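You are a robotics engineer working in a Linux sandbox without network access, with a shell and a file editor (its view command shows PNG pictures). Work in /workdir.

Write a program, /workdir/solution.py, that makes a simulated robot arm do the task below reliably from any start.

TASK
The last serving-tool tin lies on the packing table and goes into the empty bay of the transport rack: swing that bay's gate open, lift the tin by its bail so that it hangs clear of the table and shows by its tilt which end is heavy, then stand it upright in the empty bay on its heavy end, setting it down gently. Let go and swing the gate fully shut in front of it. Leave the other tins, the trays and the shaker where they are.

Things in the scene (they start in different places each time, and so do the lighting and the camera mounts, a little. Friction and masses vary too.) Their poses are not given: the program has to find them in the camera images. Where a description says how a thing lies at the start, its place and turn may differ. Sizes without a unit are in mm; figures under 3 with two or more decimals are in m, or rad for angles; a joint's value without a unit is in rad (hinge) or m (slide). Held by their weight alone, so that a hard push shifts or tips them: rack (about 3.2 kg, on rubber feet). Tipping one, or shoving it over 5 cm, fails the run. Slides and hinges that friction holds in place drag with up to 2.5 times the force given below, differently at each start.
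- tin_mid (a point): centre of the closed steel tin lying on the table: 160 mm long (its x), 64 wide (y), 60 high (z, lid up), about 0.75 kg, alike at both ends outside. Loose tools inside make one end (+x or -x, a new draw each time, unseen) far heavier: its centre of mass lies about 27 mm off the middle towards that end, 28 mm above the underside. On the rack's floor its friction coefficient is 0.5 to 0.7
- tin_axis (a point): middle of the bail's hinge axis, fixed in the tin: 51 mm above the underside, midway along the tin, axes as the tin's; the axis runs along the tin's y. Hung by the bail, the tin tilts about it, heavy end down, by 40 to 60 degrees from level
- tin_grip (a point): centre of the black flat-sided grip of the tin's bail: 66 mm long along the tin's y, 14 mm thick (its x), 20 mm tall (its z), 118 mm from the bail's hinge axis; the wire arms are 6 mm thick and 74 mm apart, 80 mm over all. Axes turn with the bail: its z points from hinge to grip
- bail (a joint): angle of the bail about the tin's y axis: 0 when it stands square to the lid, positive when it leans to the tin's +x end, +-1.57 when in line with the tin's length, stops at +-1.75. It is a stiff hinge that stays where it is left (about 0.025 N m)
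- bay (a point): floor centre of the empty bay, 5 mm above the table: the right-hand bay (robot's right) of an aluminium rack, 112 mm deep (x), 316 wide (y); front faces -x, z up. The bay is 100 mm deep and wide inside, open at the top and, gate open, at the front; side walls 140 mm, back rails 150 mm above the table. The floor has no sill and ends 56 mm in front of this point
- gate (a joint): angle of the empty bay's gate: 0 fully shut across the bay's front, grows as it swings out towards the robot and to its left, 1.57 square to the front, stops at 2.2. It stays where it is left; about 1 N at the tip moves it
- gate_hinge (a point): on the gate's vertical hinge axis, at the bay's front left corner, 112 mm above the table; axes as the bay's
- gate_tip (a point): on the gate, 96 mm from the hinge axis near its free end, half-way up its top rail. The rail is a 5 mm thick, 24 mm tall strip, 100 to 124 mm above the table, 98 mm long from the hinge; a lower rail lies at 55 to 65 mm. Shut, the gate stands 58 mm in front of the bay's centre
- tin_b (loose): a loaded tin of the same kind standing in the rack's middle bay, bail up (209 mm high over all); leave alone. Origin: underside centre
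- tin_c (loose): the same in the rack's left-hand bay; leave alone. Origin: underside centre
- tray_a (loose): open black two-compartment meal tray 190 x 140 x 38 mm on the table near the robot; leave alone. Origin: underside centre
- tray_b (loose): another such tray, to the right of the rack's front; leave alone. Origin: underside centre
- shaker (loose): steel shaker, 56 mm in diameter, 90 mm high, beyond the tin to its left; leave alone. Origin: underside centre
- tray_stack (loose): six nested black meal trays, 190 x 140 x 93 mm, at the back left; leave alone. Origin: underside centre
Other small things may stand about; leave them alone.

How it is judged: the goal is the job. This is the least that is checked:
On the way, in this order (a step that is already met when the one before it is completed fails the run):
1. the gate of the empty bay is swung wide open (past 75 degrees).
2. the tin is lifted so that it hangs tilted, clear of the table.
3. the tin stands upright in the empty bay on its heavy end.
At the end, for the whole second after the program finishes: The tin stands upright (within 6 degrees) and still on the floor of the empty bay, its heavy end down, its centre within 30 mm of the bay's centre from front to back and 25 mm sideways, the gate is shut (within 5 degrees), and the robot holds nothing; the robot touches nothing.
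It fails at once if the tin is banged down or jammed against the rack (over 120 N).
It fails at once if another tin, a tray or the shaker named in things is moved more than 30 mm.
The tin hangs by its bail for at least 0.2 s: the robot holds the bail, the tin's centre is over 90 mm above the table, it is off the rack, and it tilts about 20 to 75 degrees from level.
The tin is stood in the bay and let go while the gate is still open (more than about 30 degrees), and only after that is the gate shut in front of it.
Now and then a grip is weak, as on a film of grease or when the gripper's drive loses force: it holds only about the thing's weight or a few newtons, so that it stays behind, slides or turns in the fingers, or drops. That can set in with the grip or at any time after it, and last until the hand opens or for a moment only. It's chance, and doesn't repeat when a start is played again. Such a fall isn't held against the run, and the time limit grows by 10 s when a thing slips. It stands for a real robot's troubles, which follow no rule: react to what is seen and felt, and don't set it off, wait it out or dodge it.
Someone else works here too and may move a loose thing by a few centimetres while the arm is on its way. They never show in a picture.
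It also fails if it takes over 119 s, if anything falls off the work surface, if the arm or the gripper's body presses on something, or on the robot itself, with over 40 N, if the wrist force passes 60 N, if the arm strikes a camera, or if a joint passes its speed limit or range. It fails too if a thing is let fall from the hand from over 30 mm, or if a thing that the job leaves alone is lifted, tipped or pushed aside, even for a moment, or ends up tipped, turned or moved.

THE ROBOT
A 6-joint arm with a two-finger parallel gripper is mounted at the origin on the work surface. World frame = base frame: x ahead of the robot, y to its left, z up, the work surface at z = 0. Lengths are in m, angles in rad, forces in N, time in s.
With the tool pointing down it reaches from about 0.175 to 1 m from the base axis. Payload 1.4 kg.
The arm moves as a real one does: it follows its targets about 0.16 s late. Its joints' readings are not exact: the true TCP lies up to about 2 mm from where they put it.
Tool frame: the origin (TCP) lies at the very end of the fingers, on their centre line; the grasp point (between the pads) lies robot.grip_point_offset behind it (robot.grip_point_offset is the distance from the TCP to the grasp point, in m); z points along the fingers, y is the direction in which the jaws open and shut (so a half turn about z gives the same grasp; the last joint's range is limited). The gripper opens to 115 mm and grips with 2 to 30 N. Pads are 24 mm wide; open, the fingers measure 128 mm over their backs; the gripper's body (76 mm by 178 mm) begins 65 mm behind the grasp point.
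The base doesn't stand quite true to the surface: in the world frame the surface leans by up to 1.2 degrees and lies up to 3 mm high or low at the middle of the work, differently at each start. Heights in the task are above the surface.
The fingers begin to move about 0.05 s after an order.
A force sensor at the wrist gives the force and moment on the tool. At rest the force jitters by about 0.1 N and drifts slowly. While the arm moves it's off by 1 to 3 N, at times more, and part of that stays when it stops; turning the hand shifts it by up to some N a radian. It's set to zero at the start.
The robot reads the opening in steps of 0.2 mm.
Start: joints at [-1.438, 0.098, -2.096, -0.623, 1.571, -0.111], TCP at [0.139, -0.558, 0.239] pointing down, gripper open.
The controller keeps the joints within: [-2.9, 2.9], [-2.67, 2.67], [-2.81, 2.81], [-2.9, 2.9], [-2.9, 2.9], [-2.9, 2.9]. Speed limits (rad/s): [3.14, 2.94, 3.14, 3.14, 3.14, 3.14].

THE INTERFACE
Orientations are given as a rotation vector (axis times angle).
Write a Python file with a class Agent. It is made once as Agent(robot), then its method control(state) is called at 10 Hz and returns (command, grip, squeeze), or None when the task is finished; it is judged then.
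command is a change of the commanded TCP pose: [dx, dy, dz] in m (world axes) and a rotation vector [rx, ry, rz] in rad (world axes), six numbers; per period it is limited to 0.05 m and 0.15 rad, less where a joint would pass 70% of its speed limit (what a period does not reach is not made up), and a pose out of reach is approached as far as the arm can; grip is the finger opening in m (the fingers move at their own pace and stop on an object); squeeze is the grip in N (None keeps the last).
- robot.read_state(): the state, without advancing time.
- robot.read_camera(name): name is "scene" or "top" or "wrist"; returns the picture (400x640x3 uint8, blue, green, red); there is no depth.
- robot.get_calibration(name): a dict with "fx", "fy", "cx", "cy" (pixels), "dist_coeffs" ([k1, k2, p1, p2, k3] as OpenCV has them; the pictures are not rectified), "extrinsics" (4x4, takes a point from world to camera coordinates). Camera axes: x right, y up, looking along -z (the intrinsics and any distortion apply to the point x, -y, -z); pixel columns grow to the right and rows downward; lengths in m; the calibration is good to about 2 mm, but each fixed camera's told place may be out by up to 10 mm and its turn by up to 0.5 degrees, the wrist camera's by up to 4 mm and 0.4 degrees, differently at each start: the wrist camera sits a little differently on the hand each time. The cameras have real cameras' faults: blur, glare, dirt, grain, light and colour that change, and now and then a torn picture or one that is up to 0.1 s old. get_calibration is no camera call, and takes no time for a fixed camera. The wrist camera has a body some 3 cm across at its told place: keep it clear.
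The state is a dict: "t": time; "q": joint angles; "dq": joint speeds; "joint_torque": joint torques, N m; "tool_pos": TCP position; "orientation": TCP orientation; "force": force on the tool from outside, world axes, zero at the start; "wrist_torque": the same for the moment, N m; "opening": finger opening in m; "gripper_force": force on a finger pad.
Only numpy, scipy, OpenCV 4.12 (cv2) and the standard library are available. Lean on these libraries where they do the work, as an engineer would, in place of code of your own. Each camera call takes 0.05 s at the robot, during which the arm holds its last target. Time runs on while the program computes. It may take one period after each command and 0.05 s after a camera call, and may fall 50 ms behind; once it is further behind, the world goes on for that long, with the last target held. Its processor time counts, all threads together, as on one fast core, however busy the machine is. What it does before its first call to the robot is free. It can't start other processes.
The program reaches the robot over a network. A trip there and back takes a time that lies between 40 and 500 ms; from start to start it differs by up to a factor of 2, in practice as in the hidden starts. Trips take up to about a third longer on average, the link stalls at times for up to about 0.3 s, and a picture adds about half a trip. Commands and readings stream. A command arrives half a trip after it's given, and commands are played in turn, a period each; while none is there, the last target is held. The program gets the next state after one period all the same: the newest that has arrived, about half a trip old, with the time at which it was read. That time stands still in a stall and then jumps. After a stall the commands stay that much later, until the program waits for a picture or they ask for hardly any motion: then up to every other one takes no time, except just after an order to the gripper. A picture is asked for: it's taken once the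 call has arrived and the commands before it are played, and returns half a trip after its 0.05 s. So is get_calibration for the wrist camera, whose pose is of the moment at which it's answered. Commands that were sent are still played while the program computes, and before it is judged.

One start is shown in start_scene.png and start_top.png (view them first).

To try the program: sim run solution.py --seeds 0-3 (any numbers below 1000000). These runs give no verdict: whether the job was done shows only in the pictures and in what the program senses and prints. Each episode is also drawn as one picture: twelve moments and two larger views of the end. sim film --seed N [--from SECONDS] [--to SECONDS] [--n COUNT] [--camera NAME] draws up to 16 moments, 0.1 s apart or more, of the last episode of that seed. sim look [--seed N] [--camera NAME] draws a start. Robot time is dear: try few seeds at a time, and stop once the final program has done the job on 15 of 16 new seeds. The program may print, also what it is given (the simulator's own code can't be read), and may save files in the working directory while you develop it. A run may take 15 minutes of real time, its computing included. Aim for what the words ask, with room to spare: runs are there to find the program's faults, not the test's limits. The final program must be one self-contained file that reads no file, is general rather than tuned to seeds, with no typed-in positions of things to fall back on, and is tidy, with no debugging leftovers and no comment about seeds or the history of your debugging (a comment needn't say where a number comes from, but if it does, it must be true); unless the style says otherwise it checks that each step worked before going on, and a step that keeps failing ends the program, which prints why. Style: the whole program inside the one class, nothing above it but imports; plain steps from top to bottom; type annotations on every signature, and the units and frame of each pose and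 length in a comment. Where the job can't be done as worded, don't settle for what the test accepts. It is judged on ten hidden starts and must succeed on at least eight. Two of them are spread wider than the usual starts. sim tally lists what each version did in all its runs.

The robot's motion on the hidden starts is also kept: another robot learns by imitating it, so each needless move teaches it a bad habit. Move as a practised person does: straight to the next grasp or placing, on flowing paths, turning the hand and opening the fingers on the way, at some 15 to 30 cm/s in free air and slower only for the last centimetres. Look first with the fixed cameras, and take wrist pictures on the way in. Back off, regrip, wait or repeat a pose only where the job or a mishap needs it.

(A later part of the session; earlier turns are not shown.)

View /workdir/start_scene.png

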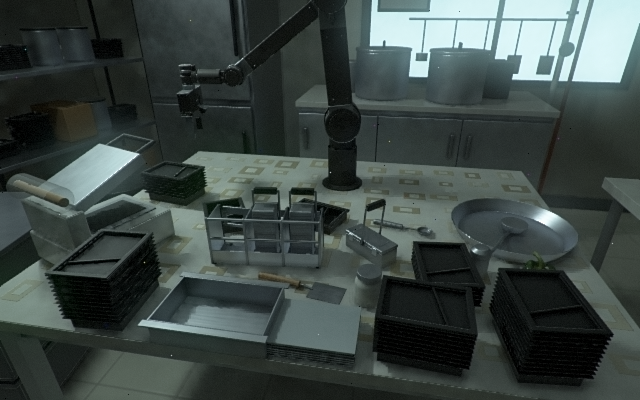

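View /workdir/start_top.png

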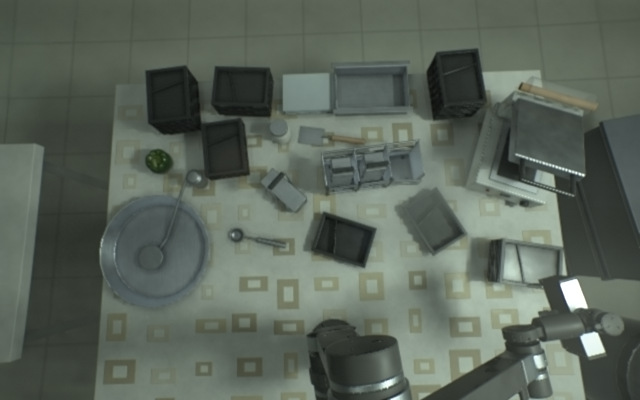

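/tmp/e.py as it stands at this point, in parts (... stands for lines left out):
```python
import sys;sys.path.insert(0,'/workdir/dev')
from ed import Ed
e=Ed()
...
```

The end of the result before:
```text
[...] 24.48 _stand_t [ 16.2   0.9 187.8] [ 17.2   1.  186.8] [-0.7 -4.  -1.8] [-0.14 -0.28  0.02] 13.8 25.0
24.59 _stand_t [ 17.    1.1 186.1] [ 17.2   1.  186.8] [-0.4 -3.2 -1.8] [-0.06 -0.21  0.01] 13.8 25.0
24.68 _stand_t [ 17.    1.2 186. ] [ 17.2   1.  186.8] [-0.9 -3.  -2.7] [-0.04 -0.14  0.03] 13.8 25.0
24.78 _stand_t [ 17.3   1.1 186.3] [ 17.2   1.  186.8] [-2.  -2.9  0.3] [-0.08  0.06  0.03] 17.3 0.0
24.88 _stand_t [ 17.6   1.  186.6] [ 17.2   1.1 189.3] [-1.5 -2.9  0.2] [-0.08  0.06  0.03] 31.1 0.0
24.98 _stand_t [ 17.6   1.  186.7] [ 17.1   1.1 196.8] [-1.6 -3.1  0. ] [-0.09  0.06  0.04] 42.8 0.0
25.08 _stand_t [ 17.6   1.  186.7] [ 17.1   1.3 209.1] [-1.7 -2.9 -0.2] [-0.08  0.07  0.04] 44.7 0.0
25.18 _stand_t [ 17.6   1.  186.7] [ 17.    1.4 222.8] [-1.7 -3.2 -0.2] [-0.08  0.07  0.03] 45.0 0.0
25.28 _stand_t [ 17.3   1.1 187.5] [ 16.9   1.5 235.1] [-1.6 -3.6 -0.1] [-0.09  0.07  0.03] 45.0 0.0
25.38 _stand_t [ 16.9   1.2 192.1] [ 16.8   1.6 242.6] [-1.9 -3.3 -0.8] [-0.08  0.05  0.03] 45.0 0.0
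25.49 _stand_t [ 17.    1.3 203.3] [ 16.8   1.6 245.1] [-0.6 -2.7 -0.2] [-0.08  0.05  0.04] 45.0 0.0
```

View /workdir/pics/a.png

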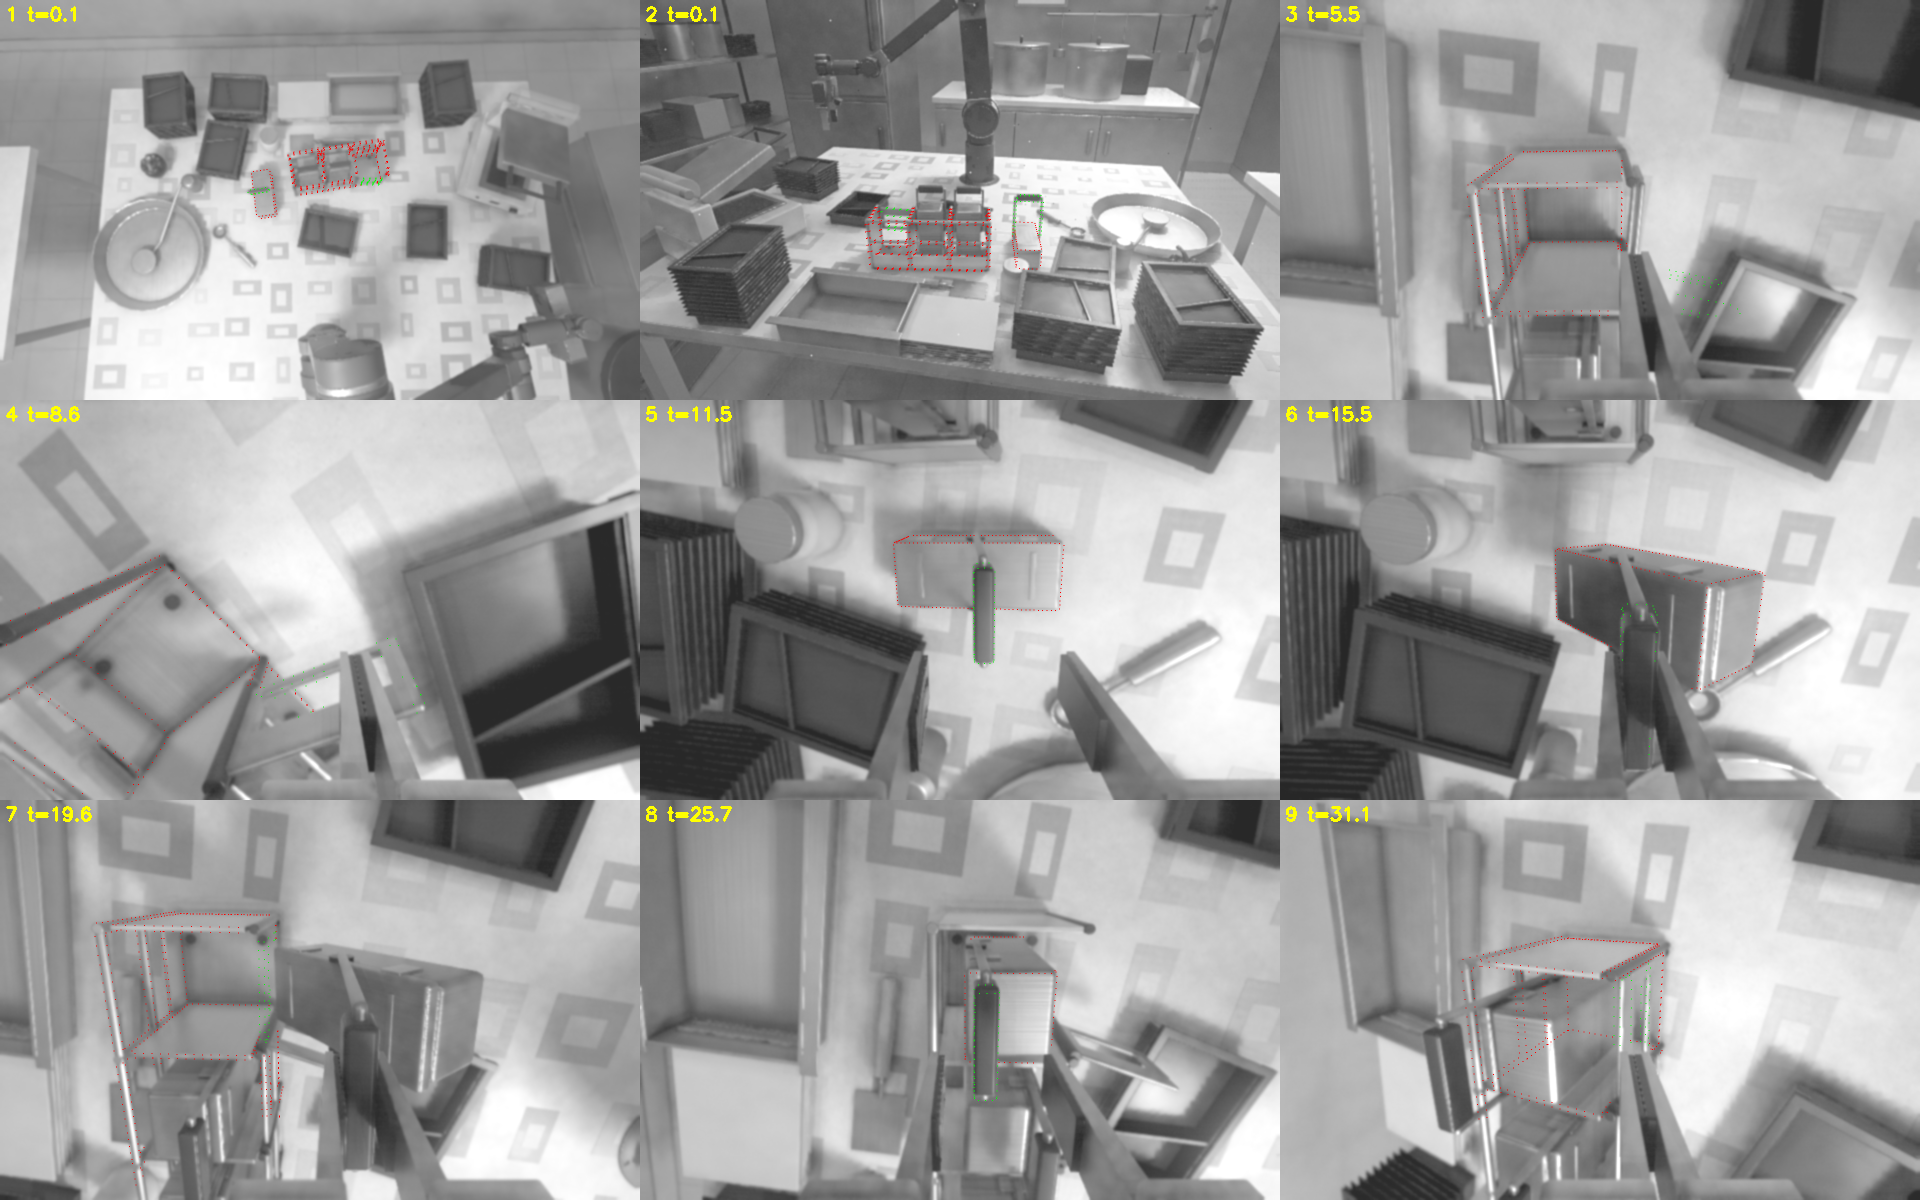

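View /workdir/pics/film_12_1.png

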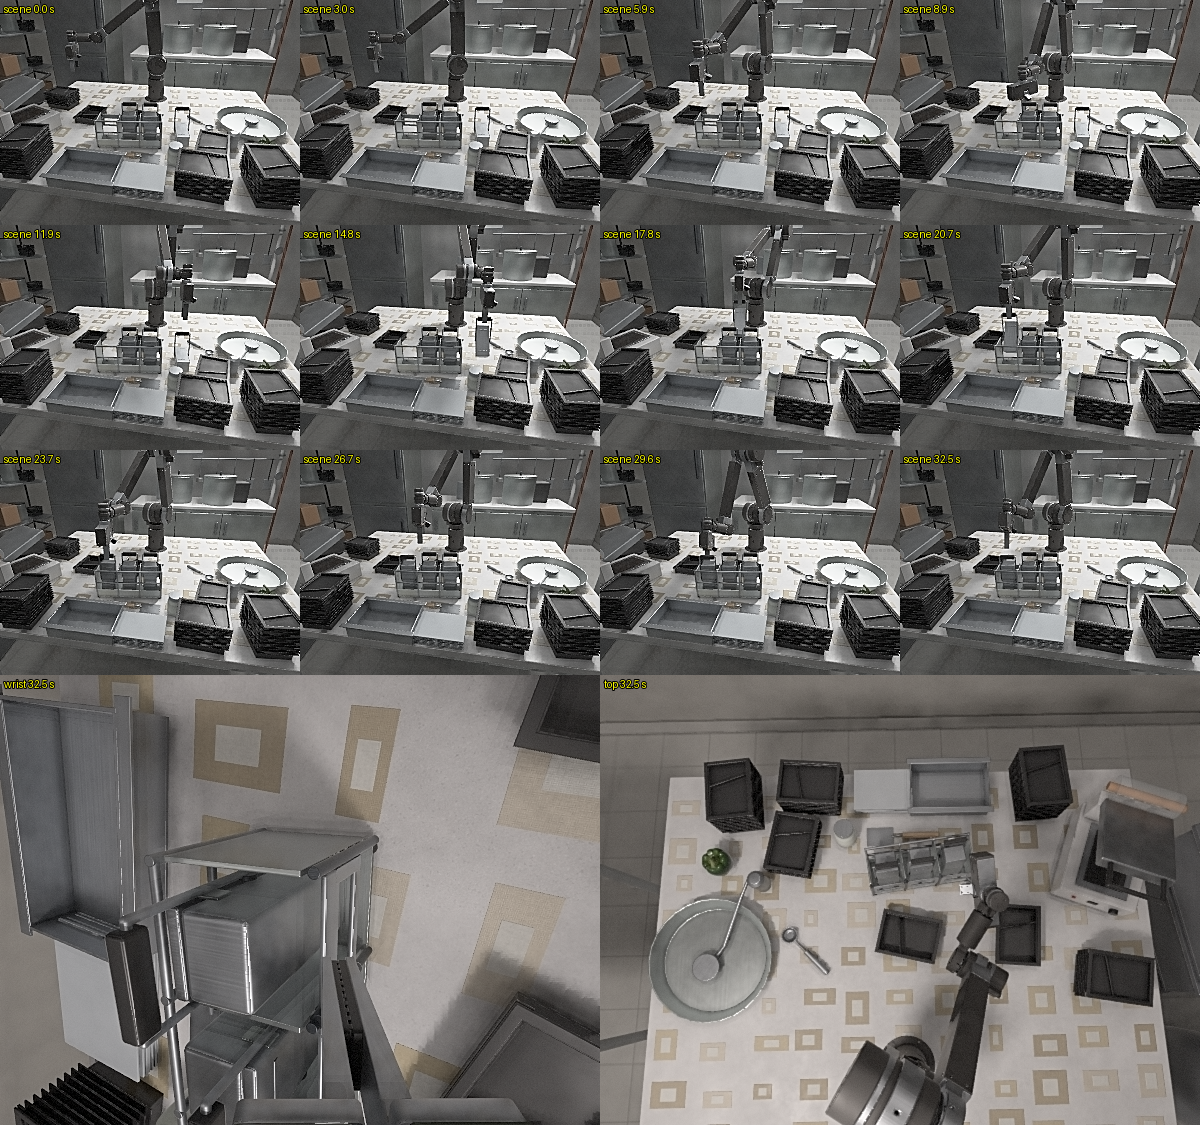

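```bash
cd /workdir; cat > /tmp/e.py <<'E'
import sys;sys.path.insert(0,'/workdir/dev')
from ed import Ed
e=Ed()
e.rep('CARRY = 0.062','CARRY = 0.065')
e.rep('SQUEEZE = 25.0','SQUEEZE = 23.0')
e.span('        tool = self._tool(self.state)\n        self.hand','        self.opening, self','''        self.hand = np.zeros(5)  # the commanded hand pose
        self._adopt_measured_pose()
''')
e.span('        for _ in range(5):\n            if ((yield','        yield from self._shut_gate()','''        for _ in range(5):
            if ((yield from self._grasp_bail()) and (yield from self._lift_tin())
                    and (yield from self._carry_tin()) and (yield from self._stand_tin())):
                break
            yield from self._find_lost_tin()
            if self._stands_in_bay():
                break
            if self.rack[6] < 1.45:
                yield from self._open_gate()
        else:
            raise RuntimeError("the tin could not be stood in the bay")
''')
e.span('    def _open_gate','    # ------------------------------------------------------------------ places','''    def _open_gate(self) -> Generator:
        """Reach behind the gate with shut fingers and draw it round."""
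        self.opening = 0.0
        for attempt in range(3):
            over = self._in_bay(-0.05, -0.035, 0.235)
            yield from self._move([self._raised(0.235), over] if attempt else [over])
            yield from self._see_rack([0.005, 0.005, 0.004, 0.02, 0.008, 0.008, 0.2], anew=True)
            start = self.rack[6]
            if start > 1.6:
                return
            behind = self._at_gate(start, 0.072, -0.024, 0.106)
            sweep = [self._at_gate(angle, 0.074, -0.011, 0.106) for angle in np.linspace(start, self.GATE_OPEN, 12)]
            if (yield from self._move([behind + [0, 0, 0.06, 0, 0], behind, *sweep[1:]],
                                      speed=0.17, rounding=0.006, stop=self._bump(12))):
                self.rack[6] = self.GATE_OPEN
                yield from self._see_rack([0.001, 0.001, 0.0005, 0.003, 0.002, 0.002, 0.2])
                if self.rack[6] > 1.6:
                    return
            print("The gate is not open yet: reaching for it again.")
        raise RuntimeError("the gate does not open")

    def _grasp_bail(self) -> Generator:
        """Go over the tin, look at it closely and close the fingers on the flat sides of its grip."""
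        self.tin = self._turned_to_hand(self.tin)
        over = self._at_grip(self.tin, 0.075)
        route = [over]
        if self.hand[2] < 0.15:  # coming from the gate: over it and past the front of the other tins
            x, y, _ = self._to_bay(over)
            halfway = self._in_bay(min(-0.14, x), (y + 0.05) / 2, 0.25)
            route = [self._raised(0.17), np.r_[halfway[:3], (self.hand[3:] + over[3:]) / 2], over]
        yield from self._move(route, opening=(0.25, 0.06))
        if not (yield from self._see_resting_tin()):
            return False
        if abs(self.tin[6]) > self.STEEP:
            yield from self._raise_bail()
            if not (yield from self._see_resting_tin()) or abs(self.tin[6]) > self.STEEP:
                return False
        self.unloaded = self.state["force"].copy()
        route = [self._at_grip(self.tin, 0.025), self._at_grip(self.tin, -self.BITE)]
        if not (yield from self._move(route, speed=0.15, arrival=0.015, stop=self._bump(7))):
            print("The fingers met something on the way to the bail.")
            return False
        self.opening, self.squeeze = 0.0, self.SQUEEZE
        yield from self._wait(lambda: self.state["opening"] < 0.022 and self.state["gripper_force"] > 8, 1.5)
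        if not 0.010 < self.state["opening"] < 0.022:
            print("The fingers missed the bail.")
            return False
        return True

    def _raise_bail(self) -> Generator:
        """Pinch a bail that has fallen over and swing it upright, letting its grip roll between the pads."""
        print("The bail has fallen over: raising it.")
        arc = []
        for lean in np.linspace(self.tin[6], 0, 12):
            grip = self._tin_frames(np.r_[self.tin[:6], lean])[1] @ [0, 0, self.BAIL, 1]
            arc.append(np.r_[grip[:3] - [0, 0, 0.012], self.tin[3] - np.pi / 2, 0])
        self.opening = 0.04
        if (yield from self._move([arc[0] + [0, 0, 0.045, 0, 0], arc[0]], speed=0.15, arrival=0.03, stop=self._bump(7))):
            self.opening, self.squeeze = 0.0, 4.0
            yield from self._wait(lambda: self.state["opening"] < 0.027, 1.0)
            yield from self._move(arc[1:], speed=0.12, rounding=0.004, stop=self._bump(14))
            self.tin[6] = 0
            self.opening = 0.06
            yield from self._wait(lambda: self.state["opening"] > 0.028, 1.0)
        yield from self._move([self.hand + [0, 0, 0.04, 0, 0], self._at_grip(self.tin, 0.075)], speed=0.2)

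    def _lift_tin(self) -> Generator:
        """Lift the tin clear, bringing the bail upright, and see by its tilt which end is heavy."""
        upright = self._at_grip(np.r_[self.tin[:4], 0, 0, 0], -self.BITE)
        first, top = upright + [0, 0, 0.02, 0, 0], upright.copy()
        top[2] = max(self.rack[2] + self.CARRY + self._hang(0.9)[1] + self.BAIL - self.BITE, first[2] + 0.03)
        x, y, _ = self._to_bay(self.tin)
        if x > -0.07 and abs(y) < 0.05:  # out of the bay: the heavy end needs room to swing
            first[:2], top[:2] = self._in_bay(min(x, -0.03), 0, 0)[:2], self._in_bay(-0.09, 0, 0)[:2]
        yield from self._move([first, top], speed=0.14, acceleration=0.35, stop=self._dropped)
        if not (yield from self._see_hanging_tin((-0.9, 0.9))):
            print("The bail slipped out of the fingers during the lift.")
            return False
        return True

    def _carry_tin(self) -> Generator:
        """Carry the tin round the open gate to the bay's mouth, turning its heavy end to the front."""
        yaw = self._reachable_yaw(self.hand[3] + self.rack[3] - self.tin[3], 2 * np.pi)
        height = self.CARRY + self._hang(self.tin[5])[1] + self.hand[2] - self.tin[2]
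        x, y, _ = self._to_bay(self.hand)
        stops = [(-0.245, 0.09), (-0.225, 0), (-0.125, 0)]  # m, bay frame: by the gate's tip, in line, at the mouth
        if y < 0.09:
            stops = stops[2:] if abs(y) < 0.035 and abs(yaw - self.hand[3]) < 0.6 else stops[1:]
        route = [np.r_[self._in_bay(*stop, height)[:3], yaw, 0] for stop in stops]
        clear = -0.165 if y > 0.25 else -0.235
        if x > clear and len(route) > 1:  # get away from the rack before turning
            route.insert(0, np.r_[self._in_bay(clear, y, height)[:3], self.hand[3:]])
        heavy_side = np.sign(np.sin(self.tin[3] - self.hand[3]))
        yield from self._move(route, acceleration=0.4, rounding=0.02, stop=self._dropped)
        if not (yield from self._see_hanging_tin((heavy_side * self.tin[5],))):
            print("The tin slipped out of the fingers on the way.")
            return False
        self._check_rack([0.002, 0.002, 0.001, 0.005, 0.003, 0.003, 0.08])
        return True

    def _stand_tin(self) -> Generator:
        """Touch the heavy end's edge down in the bay, roll the tin upright over it, and let go."""
        to_tcp = self.hand[:3] - self.tin[:3]  # from the bail's hinge, m
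        yaw = self.hand[3] + (self.rack[3] - self.tin[3] + np.pi) % (2 * np.pi) - np.pi
        tilt, hanging = self.tin[5], self.state["force"][2]
        weight = self.unloaded[2] - hanging
        first, last = -0.041, -0.030  # the edge's x in the bay frame, m: drawn along a little, it cannot wedge

        def holding(angle: float, edge: float, gap: float) -> np.ndarray:
            """The hand pose with the tin tilted by angle (rad), its edge at x = edge and `gap` over the floor (m)."""
            ahead, below = self._hang(angle)
            return np.r_[self._in_bay(edge - ahead, 0, self.FLOOR + gap + below)[:3] + to_tcp, yaw, 0]

        def bears(load: float) -> Callable[[], bool]:
            """A test for the floor bearing over `load` N of the tin, or the tin being gone."""
            return lambda: self._dropped() or self.state["force"][2] - hanging > load

        touched = not (yield from self._move([holding(tilt, first - 0.004, 0.035), holding(tilt, first, -0.016)],
                                             speed=0.12, rounding=0.01, arrival=0.018, creep=0.009, stop=bears(2.5)))
        if not touched:
            yield from self._wait(bears(2.5), 0.5)
        if not self._dropped():
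            gap = self.state["tool_pos"][2] - holding(tilt, first, 0)[2] + 0.001
            arc = [holding(angle, edge, gap) for angle, edge in np.linspace((tilt, first), (np.pi / 2, last), 12)]
            print("gap", gap)
            yield from self._move(arc[1:], speed=0.055, rounding=0.001, stop=bears(40))
            yield from self._wait(bears(weight + 3), 0.3)
            yield from self._move([self.hand + np.r_[self._in_bay(0.005, 0, -0.005)[:3] - self.rack[:3], 0, 0]],
                                  speed=0.01, stop=bears(weight - 2))
        if self._dropped():
            print("The tin slipped out of the fingers in the bay.")
            return False

        self.opening = 0.045
        yield from self._wait(lambda: self.state["opening"] > 0.018, 1.0)
        yield from self._move([self._raised(0.245)], speed=0.15)
        yield from self._look()
        self.wrist_view.blockers.append((self.rack_shape.solids, self._rack_frames(self.rack)))
        guess = np.r_[self._in_bay(last + self.UNDERSIDE, 0, self.FLOOR + self.HALF_LENGTH)[:3], self.rack[3], 0, np.pi / 2, 0]
        self.tin, found = self._fit([self.wrist_view], self.tin_shape, guess, [0.006, 0.004, 0.002, 0.04, 0.015, 0.04, 0.08])
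        self.wrist_view.blockers.pop()
        if found[0] < 0.35 or not self._stands_in_bay():
            print("The tin does not stand properly.")
            return False
        self._check_rack([0.001, 0.001, 0.001, 0.003, 0.002, 0.002, 0.1])
        return True

    def _find_lost_tin(self) -> Generator:
        """After a mishap: look down on where the tin was last held, and find it however it came to rest."""
        centre = self.last_held if self.last_held is not None else self.tin[:2]
        self.last_held = None
        self.opening = 0.115
        postures = [(0.051, 0), (0.068, 0.25), (0.068, -0.25), (0.085, 0), (0.082, np.pi / 2), (0.082, -np.pi / 2)]  # m, rad
        for offset in (0.0, 0.06, -0.06):
            spot = centre + offset * np.array([np.cos(self.hand[3]), np.sin(self.hand[3])])
            yield from self._move([self._raised(0.26), np.r_[spot, self.rack[2] + 0.29, self.hand[3], 0]])
            yield from self._look()
            view = self.wrist_view
            guesses = []
            for height, tilt in postures:
                poses = [np.r_[centre, self.rack[2] + height, yaw, 0, tilt, 0] for yaw in np.arange(30) * np.pi / 30]
                leans = tilt + np.linspace(-1.75, 1.75, 51)
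                score, values = self._search([view], self.rough_tin, poses, (0.16, 0.16), 0.004, leans)
                x, y, _ = self._to_bay(values).T
                score[((np.abs(x) < 0.06) & (y > 0.055) & (y < 0.27)).T] = -1  # the other two tins
                guesses += self._peaks(score, values, 2)
            view.blockers.append((self.rack_shape.solids[:-0 or None], self._rack_frames(self.rack)))
            tin, found = self._best_fit([view], self.tin_shape, guesses, [0.004, 0.004, 0.008, 0.04, 0.08, 0.08, 0.05])
            view.blockers.pop()
            if found[0] > 0.42 and found[1] > 0.25:
                self.tin, self.disturbed = tin, True
                self._check_rack([0.002, 0.002, 0.001, 0.005, 0.003, 0.003, 0.1], np.arange(0.4, 2.2, 0.2))
                return
        if not self._find_tin(self._fixed_views()):
            raise RuntimeError("the tin cannot be found")

    def _shut_gate(self) -> Generator:
        """Push the gate shut with the fingertips, the hand leaning away from the tins' bails."""
        yaw = self._reachable_yaw(self.rack[3] - np.pi / 2, np.pi)
        lean = 0.42 * np.sign(np.sin(self.rack[3] - yaw))

        def pushing(angle: float, clearance: float = 0, height: float = 0.110) -> np.ndarray:
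            """The hand pose with the fingertips `clearance` m outside the gate at an angle (rad), `height` m up."""
            outside = 0.0025 + 0.0067 * abs(np.cos(angle)) + 0.012 * abs(np.sin(angle)) + clearance
            return np.r_[self._at_gate(angle, 0.076, outside, height)[:3], yaw, lean]

        for attempt in range(3):
            start = self.rack[6]
            route = [pushing(start, 0.018, 0.19), pushing(start, 0.016)]
            if attempt == 0:
                route.insert(0, (2 * pushing(start, 0.018, 0.245) + self.hand) / 3)
            route += [pushing(angle) for angle in np.linspace(start, 0, 14)[1:-1]] + [pushing(0, -0.0015 * attempt)]
            yield from self._move(route, speed=0.18, rounding=0.007, arrival=0.006, creep=0.02,
                                  opening=(0.05, 0.0), stop=self._bump(14))
            yield from self._wait(lambda: False, 0.1)
            yield from self._move([pushing(0, 0.02, 0.125), pushing(0, 0.03, 0.2)], speed=0.15)
            yield from self._look()
            if self._check_rack([0.002, 0.002, 0.002, 0.005, 0.003, 0.003, 0.06], (0, 0.15, 0.4)) and self.rack[6] < 0.055:
                return
            print("The gate is not seen shut: pushing it again.")
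        raise RuntimeError("the gate does not shut")

    # ------------------------------------------------------------------ looking at the things

    def _see_rack(self, doubt: Sequence[float], anew: bool = False) -> Generator:
        """Update the rack's pose from a wrist picture. doubt is per parameter; anew searches some cm around."""
        for _ in range(3):
            yield from self._look()
            guesses = [self.rack]
            if anew:
                poses = [self.rack + [0, 0, 0, turn, 0, 0, 0] for turn in (-0.06, -0.03, 0, 0.03, 0.06)]
                guesses += self._peaks(*self._search([self.wrist_view], self.rough_rack, poses, (0.045, 0.045), 0.003), 1)
            rack, found = self._best_fit([self.wrist_view], self.rack_shape, guesses, doubt)
            if found[0] > 0.3 and found[1] > 0.2:
                self.rack = rack
                return
        raise RuntimeError("the wrist camera does not show the rack and its gate")

    def _check_rack(self, doubt: Sequence[float], angles: Sequence[float] = ()) -> bool:
        """Refine the rack's pose from the last wrist view, past the tin; angles (rad) are gate angles to try.

        Returns whether the gate was seen.
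        """
        view = self.wrist_view
        view.blockers.append((self.tin_shape.solids + [0, 0, 0, 0, 0.004, 0.004, 0.004], self._tin_frames(self.tin)))
        guesses = [np.r_[self.rack[:6], angle] for angle in angles] or [self.rack]
        rack, found = self._best_fit([view], self.rack_shape, guesses, doubt)
        if found[0] > 0.35:
            self.rack[:6] = rack[:6]
        if found.min() > 0.27:
            self.rack[6] = rack[6]
        return found.min() > 0.27

    def _see_resting_tin(self) -> Generator:
        """Update the resting tin's pose from a wrist picture, allowing for it to have been moved a little."""
        slant = 0.05 if self.disturbed else 0.01  # rad
        for _ in range(2):
            yield from self._look()
            poses = [self.tin + [0, 0, 0, turn, 0, 0, 0] for turn in np.arange(-5, 6) * 0.07]
            leans = self.tin[6] + np.arange(-10, 11) * 0.035
            guesses = self._peaks(*self._search([self.wrist_view], self.rough_tin, poses, (0.07, 0.07), 0.003, leans), 2)
            tin, found = self._best_fit([self.wrist_view], self.tin_shape, guesses + [self.tin],
                                        [0.003, 0.003, 0.005, 0.04, slant, slant, 0.04])
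            if found[0] > 0.35 and found[1] > 0.25:
                self.tin = tin
                return True
        print("The tin is not where it was.")
        return False

    def _see_hanging_tin(self, tilts: Sequence[float]) -> Generator:
        """Measure how the tin hangs, trying tilts (rad); afterwards its +x end is the heavy one.

        Returns False if the hand holds nothing.
        """
        for attempt in range(3):
            if self._dropped():
                return False
            yield from self._look()
            if self._dropped() or self.unloaded[2] - self.state["force"][2] < 3:
                return False
            guesses = [np.r_[self.hand[:3] - [0, 0, self.BAIL - self.BITE + slip], self.hand[3] + np.pi / 2, 0, tilt, 0]
                       for tilt in tilts for slip in (0, 0.014)]
            doubt = (1 + attempt) * np.array([0.003, 0.003, 0.004, 0.01, 0.025, 0.1, 0.025])
            tin, found = self._best_fit([self.wrist_view], self.tin_shape, guesses, doubt)
            if found[0] > 0.33 and 0.45 < abs(tin[5]) < 1.3:
                self.tin = tin if tin[5] > 0 else self._reversed(tin)
                return True
        raise RuntimeError("the tin is held, but its tilt cannot be seen")

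    def _stands_in_bay(self) -> bool:
        """Whether the tin, as last seen, stands on end near the middle of the bay."""
        centre = self._tin_frames(self.tin)[0] @ [0, 0, -0.021, 1]
        x, y, _ = self._to_bay(centre)
        return abs(abs(self.tin[5]) - np.pi / 2) < 0.14 and abs(x) < 0.022 and abs(y) < 0.018

''')
e.span('    def _at_gate','    def _raised','''    def _at_gate(self, angle: float, radius: float, outside: float, height: float) -> np.ndarray:
        """The hand pose by the gate at an angle (rad): m along it, m outside it and m over the table.

        The hand turns partly with the gate, which keeps its body away from the next bay's tin.
        """
        point = self._pose(self.HINGE, -angle) @ [-outside, -radius, height, 1]
        return self._in_bay(*point[:3]) - [0, 0, 0, 0.4 * angle, 0]

    def _at_grip(self, tin: np.ndarray, above: float) -> np.ndarray:
        """The hand pose in line with a tin's bail, the TCP `above` m beyond the centre of its grip.

        Over a bail that has fallen too far to line up with, the hand stays high and upright.
        """
        bail = self._tin_frames(tin)[1]
        if abs(tin[6]) > self.STEEP:
            return np.r_[(bail @ [0, 0, 0.6 * self.BAIL, 1])[:2], tin[2] + self.BAIL + above, tin[3] - np.pi / 2, 0]
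        return np.r_[(bail @ [0, 0, self.BAIL + above, 1])[:3], tin[3] - np.pi / 2, -tin[6]]

''')
e.rep('''        """The present hand pose, moved up to `height` m over the table."""
        return np.r_[self.hand[:2], self.rack[2] + height, self.hand[3:]]''','''        """The present hand pose, moved up to at least `height` m over the table."""
        return np.r_[self.hand[:2], max(self.hand[2], self.rack[2] + height), self.hand[3:]]''')
e.rep('    CARRY =','    STEEP = 0.7  # the most that the hand leans to line up with the bail, rad\n    CARRY =')
e.rep('        self.steps = self._job()','''        self.last_held: np.ndarray | None = None  # x, y where the tin was last felt in the hand, m
        self.disturbed = False  # whether the tin may no longer lie level
        self.wrist_view: SimpleNamespace | None = None  # the newest one
        self.steps = self._job()''')
e.rep('middle = self.rack[3] - 0.3\n','middle = np.clip(self.hand[3], -0.9, 0.7) if self.disturbed else self.rack[3] - 0.3\n')
e.span('    def _reachable_yaw','        options =','''    def _reachable_yaw(self, yaw: float, repeat: float) -> float:
        """Of the hand yaws `repeat` rad apart, the nearest to the present one that the last joint allows at the bay."""
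        base = np.arctan2(self.rack[1], self.rack[0]) - 0.15  # about the first joint's angle there
''')
e.span('            before, after = (Rot','            yield command','''            turn = Rotation.from_euler("ZX", [target[3], np.pi + target[4]])
            command = np.r_[target[:3] - self.hand[:3], (turn * self.turn.inv()).as_rotvec()]
            self.hand, self.turn = target, turn
''')
e.span('    def _look','    def _bump','''    def _look(self) -> Generator:
        """Let the arm come to rest and take a wrist view."""
        yield from self._wait(lambda: np.abs(self.state["dq"]).max() < 0.03
                              and np.linalg.norm(self.state["tool_pos"] - self.hand[:3]) < 0.005, 1.2)
        self.wrist_view = self._view("wrist")
        self._adopt_measured_pose()

    def _adopt_measured_pose(self) -> None:
        """Count further commands from where the resting hand is measured to be, which takes out its sag."""
        self.turn = Rotation.from_rotvec(self.state["orientation"])  # the commanded orientation
        yaw, roll, _ = self.turn.as_euler("ZXZ" if False else "ZYX")[[0, 2, 1]]
        yaw += 2 * np.pi * np.round((self.hand[3] - yaw) / (2 * np.pi))
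        self.hand = np.r_[self.state["tool_pos"], yaw, roll % (2 * np.pi) - np.pi]

'''.replace('yaw, roll, _ = self.turn.as_euler("ZXZ" if False else "ZYX")[[0, 2, 1]]','yaw, _, roll = self.turn.as_euler("ZYX")'))
e.rep('''        """Whether the fingers have closed on nothing."""
        return self.state["opening"] < 0.007''','''        """Whether the fingers have closed on nothing; until they have, notes where the tin is."""
        if self.state["opening"] < 0.007:
            return True
        self.last_held = self.state["tool_pos"][:2].copy()
        return False''')
e.rep('solids[:-0 or None]','solids')
e.save()
E
python3 /tmp/e.py; sed -i "s/nm,r,g,doubt))/nm,(r[0].copy(),r[1]),[x.copy() for x in g],doubt))/" dev/wrap.txt
cat >> dev/wrap.txt <<'E'
def _summary(D):
    pk={}
    for st,h,o,ph,rk in D['log']: pk[ph]=max(pk.get(ph,0),np.linalg.norm(st['force']))
    print({k[1:6]:round(float(v),1) for k,v in pk.items()},'maxq6 %.2f'%max(abs(l[0]['q'][5]) for l in D['log']))
E
sed -i "s/_pk.dump(s.D,open(f,'wb')); print(f)/_pk.dump(s.D,open(f,'wb')); print(f); _summary(s.D)/" dev/wrap.txt
dev/go.sh 2-9
```

```text
seed 2: ran (32.61 s, 1.57 s of it while the program computed)
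  peaks (forces smoothed over 0.04 s; joint_speed as a share of its limit): {'wrist_N': 8.75, 'joint_speed': 0.33}
  printed:
    0.1 fingers [-0.0042  0.0018 -0.0018  0.1151] [0.61 0.67]
    0.1 rough_rack [ 0.6174 -0.1734  0.0023 -0.108   0.0148 -0.0109  0.1468] [0.52 0.49]
    0.1 rough_rack [ 0.6193 -0.1748  0.0037 -0.1107  0.0198 -0.0175  0.1564] [0.53 0.5 ]
    0.1 rough_tin [ 0.5048  0.1767  0.0565  2.8838  0.0007  0.0001 -0.1549] [0.49 0.55]
    5.6 rack_shape [ 0.6069 -0.1752 -0.0046 -0.1136  0.026  -0.0057  0.0444] [0.56 0.62]
    8.9 rack_shape [ 0.6073 -0.1755 -0.0053 -0.1167  0.0199 -0.005   1.8427] [0.45 0.21]
    11.6 tin_shape [ 0.491   0.1793  0.0483 -0.2607  0.0108 -0.0233  0.1839] [0.65 0.64]
    15.6 tin_shape [ 0.4902  0.182   0.1487 -0.265   0.0168  0.9878  0.006 ] [0.57 0.39]
    19.2 tin_shape [ 0.4816 -0.1663  0.1582 -0.1282  0.0359  1.022  -0.0024] [0.57 0.26]
    19.2 rack_shape [ 0.6071 -0.1749 -0.006  -0.1155  0.0202 -0.0058  1.8385] [0.53 0.36]
    gap -0.0013378469664692702
    25.8 tin_shape [ 0.6313 -0.1817  0.0757 -0.0863 -0.016   1.5556  0.0016] [0.53 0.54]
    25.8 rack_shape [ 0.6074 -0.1773 -0.0054 -0.1106  0.0199 -0.0036  1.8718] [0.58 0.43]
    31.1 rack_shape [ 0.6066 -0.1767 -0.0045 -0.1072  0.0177 -0.0025  0.0101] [0.45 0.49]
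    Done: the tin stands in its bay on its heavy end, and the gate is shut.
    /workdir/d/run_224108673.pkl
    {'open_': 5.6, 'grasp': 3.3, 'lift_': 8.0, 'carry': 9.0, 'stand': 8.6, 'shut_': 5.2, '': 0.6} maxq6 2.06
seed 3: ran (34.42 s, 1.59 s of it while the program computed)
  peaks (forces smoothed over 0.04 s; joint_speed as a share of its limit): {'wrist_N': 12.92, 'joint_speed': 0.32}
  printed:
    0.1 fingers [-0.0008  0.0014 -0.0034  0.1151] [0.69 0.67]
    0.1 rough_rack [ 0.6434 -0.1616  0.0013  0.0382 -0.0036 -0.0123  0.4279] [0.54 0.55]
    0.1 rough_rack [ 0.6439 -0.1636  0.0023  0.0378 -0.0036 -0.02    0.4425] [0.55 0.53]
    0.1 rough_tin [ 0.5112  0.1981  0.0515  2.8953 -0.0009 -0.0007  0.2708] [0.47 0.73]
    5.9 rack_shape [ 0.637  -0.1586 -0.0012  0.0384  0.0074 -0.032   0.4078] [0.59 0.36]
    9.1 rack_shape [ 0.6366 -0.158  -0.0012  0.036   0.0024 -0.0323  1.8495] [0.43 0.24]
    12.1 tin_shape [ 0.5077  0.2027  0.0425 -0.2371  0.0002 -0.0013 -0.2557] [0.66 0.66]
    16.5 tin_shape [ 0.5077  0.2022  0.1575 -0.2463  0.0148  0.9728 -0.003 ] [0.58 0.34]
    20.4 tin_shape [ 0.5022 -0.1644  0.1537  0.023   0.0164  0.9429  0.0121] [0.52 0.32]
    20.4 rack_shape [ 0.6373 -0.1569 -0.0017  0.0342  0.0072 -0.0278  1.825 ] [0.57 0.31]
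    gap -0.005649124447696109
    27.6 tin_shape [ 0.6601 -0.1579  0.0815  0.0647  0.0059  1.5819  0.0223] [0.45 0.68]
    27.6 rack_shape [ 0.6392 -0.1598 -0.0015  0.0343  0.0087 -0.0289  1.8495] [0.7  0.34]
    32.9 rack_shape [ 0.637  -0.1591 -0.0005  0.0392  0.0037 -0.0279  0.0026] [0.61 0.49]
    Done: the tin stands in its bay on its heavy end, and the gate is shut.
    /workdir/d/run_224109140.pkl
    {'open_': 4.8, 'grasp': 2.8, 'lift_': 8.2, 'carry': 8.9, 'stand': 8.4, 'shut_': 13.0, '': 0.6} maxq6 2.17
seed 4: ran (34.33 s, 1.53 s of it while the program computed)
  peaks (forces smoothed over 0.04 s; joint_speed as a share of its limit): {'wrist_N': 8.04, 'joint_speed': 0.34}
  printed:
    0.1 fingers [-0.0003  0.0014  0.0013  0.1151] [0.59 0.74]
    0.1 rough_rack [ 0.6029 -0.1247  0.0018 -0.125   0.002   0.0017  0.4486] [0.46 0.51]
    0.1 rough_rack [ 0.6023 -0.1255  0.0031 -0.1234  0.0009  0.0025  0.463 ] [0.46 0.51]
    0.1 rough_tin [ 0.4755  0.2993  0.0538  1.9291  0.0031 -0.0021 -0.2779] [0.52 0.64]
    5.6 rack_shape [ 0.6125 -0.1293  0.0022 -0.1019 -0.0037 -0.004   0.4236] [0.5 0.5]
    8.4 rack_shape [ 0.6129 -0.1278  0.0018 -0.11   -0.0068 -0.0037  1.7994] [0.51 0.14]
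    8.8 rack_shape [ 0.613  -0.1278  0.0018 -0.1106 -0.0064 -0.0035  1.9057] [0.5  0.19]
    9.1 rack_shape [ 0.6129 -0.1279  0.0019 -0.1108 -0.0063 -0.0036  1.9038] [0.5  0.21]
    12.9 tin_shape [ 0.4808  0.2961  0.0452  1.9451 -0.0006  0.0007 -0.2897] [0.62 0.56]
    17.0 tin_shape [0.4805 0.2953 0.1619 1.9446 0.0143 1.0034 0.004 ] [0.59 0.38]
    21.1 tin_shape [ 0.4873 -0.1125  0.163  -0.1161  0.0118  1.008   0.0045] [0.61 0.45]
    21.1 rack_shape [ 0.6139 -0.1272  0.0008 -0.1098 -0.0024 -0.0011  1.806 ] [0.5  0.28]
    gap -0.003374205770379308
    27.7 tin_shape [ 0.6398 -0.1293  0.0834 -0.1055 -0.0094  1.5855  0.0122] [0.54 0.64]
    27.7 rack_shape [ 0.6141 -0.1303  0.0001 -0.1095 -0.0015 -0.0009  1.825 ] [0.7  0.35]
    32.8 rack_shape [ 0.6122 -0.1297  0.0002 -0.1084 -0.0076  0.0004 -0.0243] [0.47 0.45]
    Done: the tin stands in its bay on its heavy end, and the gate is shut.
    /workdir/d/run_224110215.pkl
    {'open_': 4.8, 'grasp': 3.4, 'lift_': 8.1, 'carry': 9.7, 'stand': 8.6, 'shut_': 4.4, '': 1.3} maxq6 2.14
seed 5: ran (33.4 s, 1.56 s of it while the program computed)
  peaks (forces smoothed over 0.04 s; joint_speed as a share of its limit): {'wrist_N': 8.6, 'joint_speed': 0.33}
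  printed:
    0.1 fingers [0.0015 0.0021 0.     0.1151] [0.63 0.73]
    0.1 rough_rack [ 0.6075 -0.0605  0.     -0.0549  0.0065  0.0013  0.0659] [0.5  0.46]
    0.1 rough_rack [ 0.6086 -0.059   0.0006 -0.0543  0.0108 -0.0001  0.065 ] [0.51 0.47]
    0.1 rough_tin [ 0.3711  0.2768  0.056   2.9823 -0.006  -0.0011  0.1218] [0.46 0.64]
    5.9 rack_shape [ 0.6105 -0.0559  0.0002 -0.0522  0.021   0.0052 -0.0077] [0.56 0.73]
    9.2 rack_shape [ 0.6106 -0.0548 -0.0009 -0.0563  0.0164  0.0068  1.7869] [0.48 0.2 ]
    9.6 rack_shape [ 0.6108 -0.0552 -0.0007 -0.0564  0.0163  0.0069  1.795 ] [0.5  0.22]
    12.6 tin_shape [ 0.3758  0.278   0.0506 -0.1511  0.0023 -0.0053 -0.1449] [0.7  0.59]
    16.7 tin_shape [ 0.376   0.2775  0.1555 -0.1691  0.0303  0.9535 -0.0037] [0.63 0.35]
    20.1 tin_shape [ 0.4883 -0.0535  0.1622 -0.0527  0.0348  0.9543 -0.0058] [0.62 0.39]
    20.1 rack_shape [ 0.6119 -0.0547 -0.0028 -0.0554  0.0199  0.0025  1.8026] [0.51 0.37]
    gap -0.0027791399808464465
    26.7 tin_shape [ 0.6378 -0.0567  0.0804 -0.0339 -0.0021  1.5836 -0.0026] [0.55 0.56]
    26.7 rack_shape [ 0.6123 -0.0568 -0.0037 -0.0554  0.0188  0.0019  1.8453] [0.69 0.4 ]
    31.9 rack_shape [ 0.6098 -0.0565 -0.0018 -0.0513  0.0162  0.0031 -0.0115] [0.6  0.47]
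    Done: the tin stands in its bay on its heavy end, and the gate is shut.
    /workdir/d/run_224109174.pkl
    {'open_': 6.1, 'grasp': 3.0, 'lift_': 9.2, 'carry': 8.7, 'stand': 8.3, 'shut_': 4.3, '': 0.4} maxq6 2.30
seed 6: ran (33.5 s, 1.62 s of it while the program computed)
  peaks (forces smoothed over 0.04 s; joint_speed as a share of its limit): {'wrist_N': 8.17, 'joint_speed': 0.51}
  printed:
    0.1 fingers [-0.0011  0.0025 -0.0046  0.1151] [0.46 0.71]
    0.1 rough_rack [ 0.6302 -0.3181 -0.0022 -0.0338  0.0049 -0.0022  0.3868] [0.46 0.34]
    0.1 rough_rack [ 0.6328 -0.3174 -0.004  -0.0345  0.0075 -0.0056  0.389 ] [0.46 0.37]
    0.1 rough_tin [ 0.4765  0.2773  0.051   1.2128  0.0075 -0.0003  0.1559] [0.5  0.51]
    5.2 rack_shape [ 0.6262 -0.3156 -0.0022 -0.0204  0.0095  0.008   0.3947] [0.54 0.49]
    8.2 rack_shape [ 0.6258 -0.315  -0.0035 -0.0255  0.0057  0.0101  1.8159] [0.54 0.21]
    11.8 tin_shape [ 0.4747  0.2746  0.0482  1.2165  0.017  -0.0007  0.1654] [0.67 0.67]
    15.9 tin_shape [ 0.4723  0.2769  0.1508  1.2215  0.023  -0.9896 -0.0125] [0.54 0.42]
    20.4 tin_shape [ 0.503  -0.3141  0.1632  3.1196  0.0246 -0.9547 -0.0058] [0.51 0.43]
    20.4 rack_shape [ 0.6249 -0.3154 -0.0028 -0.0192  0.0041  0.0154  1.8697] [0.45 0.6 ]
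    gap -0.0022810589627917663
    26.8 tin_shape [ 0.6564 -0.3203  0.0821 -0.0154 -0.0059  1.5293 -0.0401] [0.59 0.69]
    26.8 rack_shape [ 0.6247 -0.3183 -0.0021 -0.0213  0.0048  0.0174  1.8658] [0.49 0.49]
    32.0 rack_shape [ 0.6247 -0.317  -0.0034 -0.0158  0.0005  0.0182  0.0167] [0.4  0.32]
    Done: the tin stands in its bay on its heavy end, and the gate is shut.
    /workdir/d/run_224135453.pkl
    {'open_': 5.2, 'grasp': 3.1, 'lift_': 7.6, 'carry': 8.8, 'stand': 8.7, 'shut_': 4.5, '': 2.6} maxq6 2.30
seed 7: ran (32.82 s, 1.57 s of it while the program computed)
  peaks (forces smoothed over 0.04 s; joint_speed as a share of its limit): {'wrist_N': 8.54, 'joint_speed': 0.56}
  printed:
    0.1 fingers [-0.001   0.0003 -0.0028  0.1151] [0.68 0.67]
    0.1 rough_rack [ 0.637  -0.2478  0.0018 -0.0715  0.0138 -0.0064  0.2483] [0.49 0.34]
    0.1 rough_rack [ 0.6401 -0.2479  0.0028 -0.0696  0.0156 -0.0111  0.2591] [0.5  0.33]
    0.1 rough_tin [ 0.3986  0.2744  0.0546  1.3754 -0.0063 -0.0003 -0.0492] [0.6 0.7]
    5.2 rack_shape [ 0.6352 -0.2478 -0.0025 -0.0665  0.0213 -0.011   0.2312] [0.63 0.45]
    8.3 rack_shape [ 0.6365 -0.2467 -0.0028 -0.0672  0.0198 -0.0116  1.8158] [0.43 0.22]
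    12.1 tin_shape [ 0.3951  0.2725  0.0463  1.3812 -0.0048 -0.0029 -0.0346] [0.66 0.74]
    15.9 tin_shape [ 0.3957  0.2732  0.1572  1.3913  0.0075 -0.9923 -0.0156] [0.56 0.31]
    19.8 tin_shape [ 0.5083 -0.2422  0.1581  3.0648 -0.0023 -0.9882 -0.0056] [0.44 0.39]
    19.8 rack_shape [ 0.6365 -0.2473 -0.0039 -0.0642  0.019  -0.0106  1.8078] [0.56 0.46]
    gap -0.0024184601110900936
    26.1 tin_shape [ 0.6651 -0.2549  0.0817 -0.0517 -0.0163  1.513  -0.0349] [0.63 0.69]
    26.1 rack_shape [ 0.6365 -0.251  -0.0039 -0.0597  0.0189 -0.0132  1.8693] [0.54 0.42]
    31.3 rack_shape [ 0.6364 -0.2493 -0.0041 -0.0648  0.0148 -0.0138 -0.0012] [0.47 0.46]
    Done: the tin stands in its bay on its heavy end, and the gate is shut.
    /workdir/d/run_224134968.pkl
    {'open_': 4.3, 'grasp': 2.7, 'lift_': 7.9, 'carry': 9.9, 'stand': 9.1, 'shut_': 3.7, '': 1.6} maxq6 2.13
seed 8: ran (36.23 s, 1.5 s of it while the program computed)
  peaks (forces smoothed over 0.04 s; joint_speed as a share of its limit): {'wrist_N': 8.96, 'joint_speed': 0.32}
  printed:
    0.1 fingers [-0.0022 -0.0002 -0.0028  0.1151] [0.39 0.72]
    0.1 rough_rack [ 0.6356 -0.1528 -0.0001  0.0887 -0.0005 -0.0043  0.269 ] [0.48 0.48]
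    0.1 rough_rack [ 0.6315 -0.152  -0.0009  0.0803 -0.0013 -0.0119  0.2844] [0.47 0.47]
    0.1 rough_tin [ 0.4043  0.264   0.0506  2.2052  0.0044 -0.0006  0.1224] [0.39 0.48]
    6.0 rack_shape [ 0.6246 -0.1548 -0.0013  0.0917 -0.0028 -0.0077  0.2078] [0.47 0.54]
    9.2 rack_shape [ 0.6239 -0.153  -0.002   0.0915 -0.0024 -0.0069  1.8315] [0.45 0.19]
    9.7 rack_shape [ 0.6241 -0.1532 -0.0018  0.0917 -0.0022 -0.0074  1.8674] [0.45 0.2 ]
    13.8 tin_shape [ 0.4     0.2588  0.0452  2.2107  0.0201 -0.0045  0.1195] [0.65 0.68]
    17.9 tin_shape [ 0.3977  0.2575  0.1566  2.2123  0.0054  1.017  -0.0071] [0.6  0.33]
    22.3 tin_shape [ 0.4979 -0.1627  0.158   0.0842  0.0158  1.0213 -0.006 ] [0.55 0.42]
    22.3 rack_shape [ 0.6238 -0.1528 -0.0031  0.0934  0.0015 -0.0033  1.832 ] [0.54 0.34]
    gap -0.001992379697275088
    29.3 tin_shape [ 0.6455 -0.1504  0.0818  0.1033 -0.0179  1.6563  0.0345] [0.58 0.71]
    29.3 rack_shape [ 0.6253 -0.1548 -0.0034  0.0968  0.0021 -0.0021  1.8541] [0.68 0.47]
    34.7 rack_shape [ 0.6248 -0.1549 -0.003   0.0972 -0.0068  0.0012  0.0065] [0.53 0.53]
    Done: the tin stands in its bay on its heavy end, and the gate is shut.
    /workdir/d/run_224137114.pkl
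    {'open_': 4.7, 'grasp': 3.8, 'lift_': 8.4, 'carry': 8.5, 'stand': 9.7, 'shut_': 4.2, '': 0.9} maxq6 1.85
seed 9: ran (33.19 s, 1.53 s of it while the program computed)
  peaks (forces smoothed over 0.04 s; joint_speed as a share of its limit): {'wrist_N': 8.33, 'joint_speed': 0.3}
  printed:
    0.1 fingers [-0.0011  0.0029 -0.0029  0.1151] [0.55 0.65]
    0.1 rough_rack [ 0.5765 -0.2084  0.0002  0.0827 -0.0008  0.007   0.3619] [0.54 0.51]
    0.1 rough_rack [ 0.5752 -0.2075  0.0005  0.082  -0.0004  0.0109  0.3692] [0.54 0.49]
    0.1 rough_tin [0.3924 0.2767 0.0521 0.072  0.005  0.0023 0.1661] [0.42 0.61]
    5.2 rack_shape [ 0.5712 -0.2132 -0.0022  0.0979 -0.002   0.0153  0.3028] [0.59 0.68]
    8.3 rack_shape [ 0.5717 -0.2124 -0.0027  0.0968 -0.0058  0.016   1.8502] [0.48 0.33]
    11.5 tin_shape [ 0.383   0.271   0.0446  0.0986 -0.0043  0.0091  0.214 ] [0.72 0.8 ]
    15.5 tin_shape [ 0.383   0.2703  0.1547  0.0818  0.0145  1.0065 -0.0025] [0.65 0.28]
    19.6 tin_shape [ 0.4504 -0.223   0.1575  0.0967  0.0037  0.9745  0.0112] [0.57 0.37]
    19.6 rack_shape [ 0.5718 -0.2129 -0.0027  0.1005 -0.0062  0.0108  1.8402] [0.52 0.45]
    gap -0.0055135889536331315
    26.4 tin_shape [ 0.5893 -0.2145  0.0838  0.1145 -0.0106  1.6435  0.0894] [0.55 0.67]
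    26.4 rack_shape [ 0.5716 -0.2149 -0.0031  0.1023 -0.0037  0.0123  1.8661] [0.58 0.46]
    31.7 rack_shape [ 0.5696 -0.2152 -0.0003  0.1041 -0.0072  0.014  -0.0141] [0.52 0.42]
    Done: the tin stands in its bay on its heavy end, and the gate is shut.
    /workdir/d/run_224136582.pkl
    {'open_': 3.5, 'grasp': 2.5, 'lift_': 9.0, 'carry': 9.5, 'stand': 8.9, 'shut_': 2.4, '': 0.5} maxq6 1.95
seed 2 drawn, picture: /workdir/pics/film_20_2.png
seed 3 drawn, picture: /workdir/pics/film_20_3.png
seed 4 drawn, picture: /workdir/pics/film_20_4.png
seed 5 drawn, picture: /workdir/pics/film_20_5.png
seed 6 drawn, picture: /workdir/pics/film_20_6.png
seed 7 drawn, picture: /workdir/pics/film_20_7.png
seed 8 drawn, picture: /workdir/pics/film_20_8.png
seed 9 drawn, picture: /workdir/pics/film_20_9.png
8 run
```

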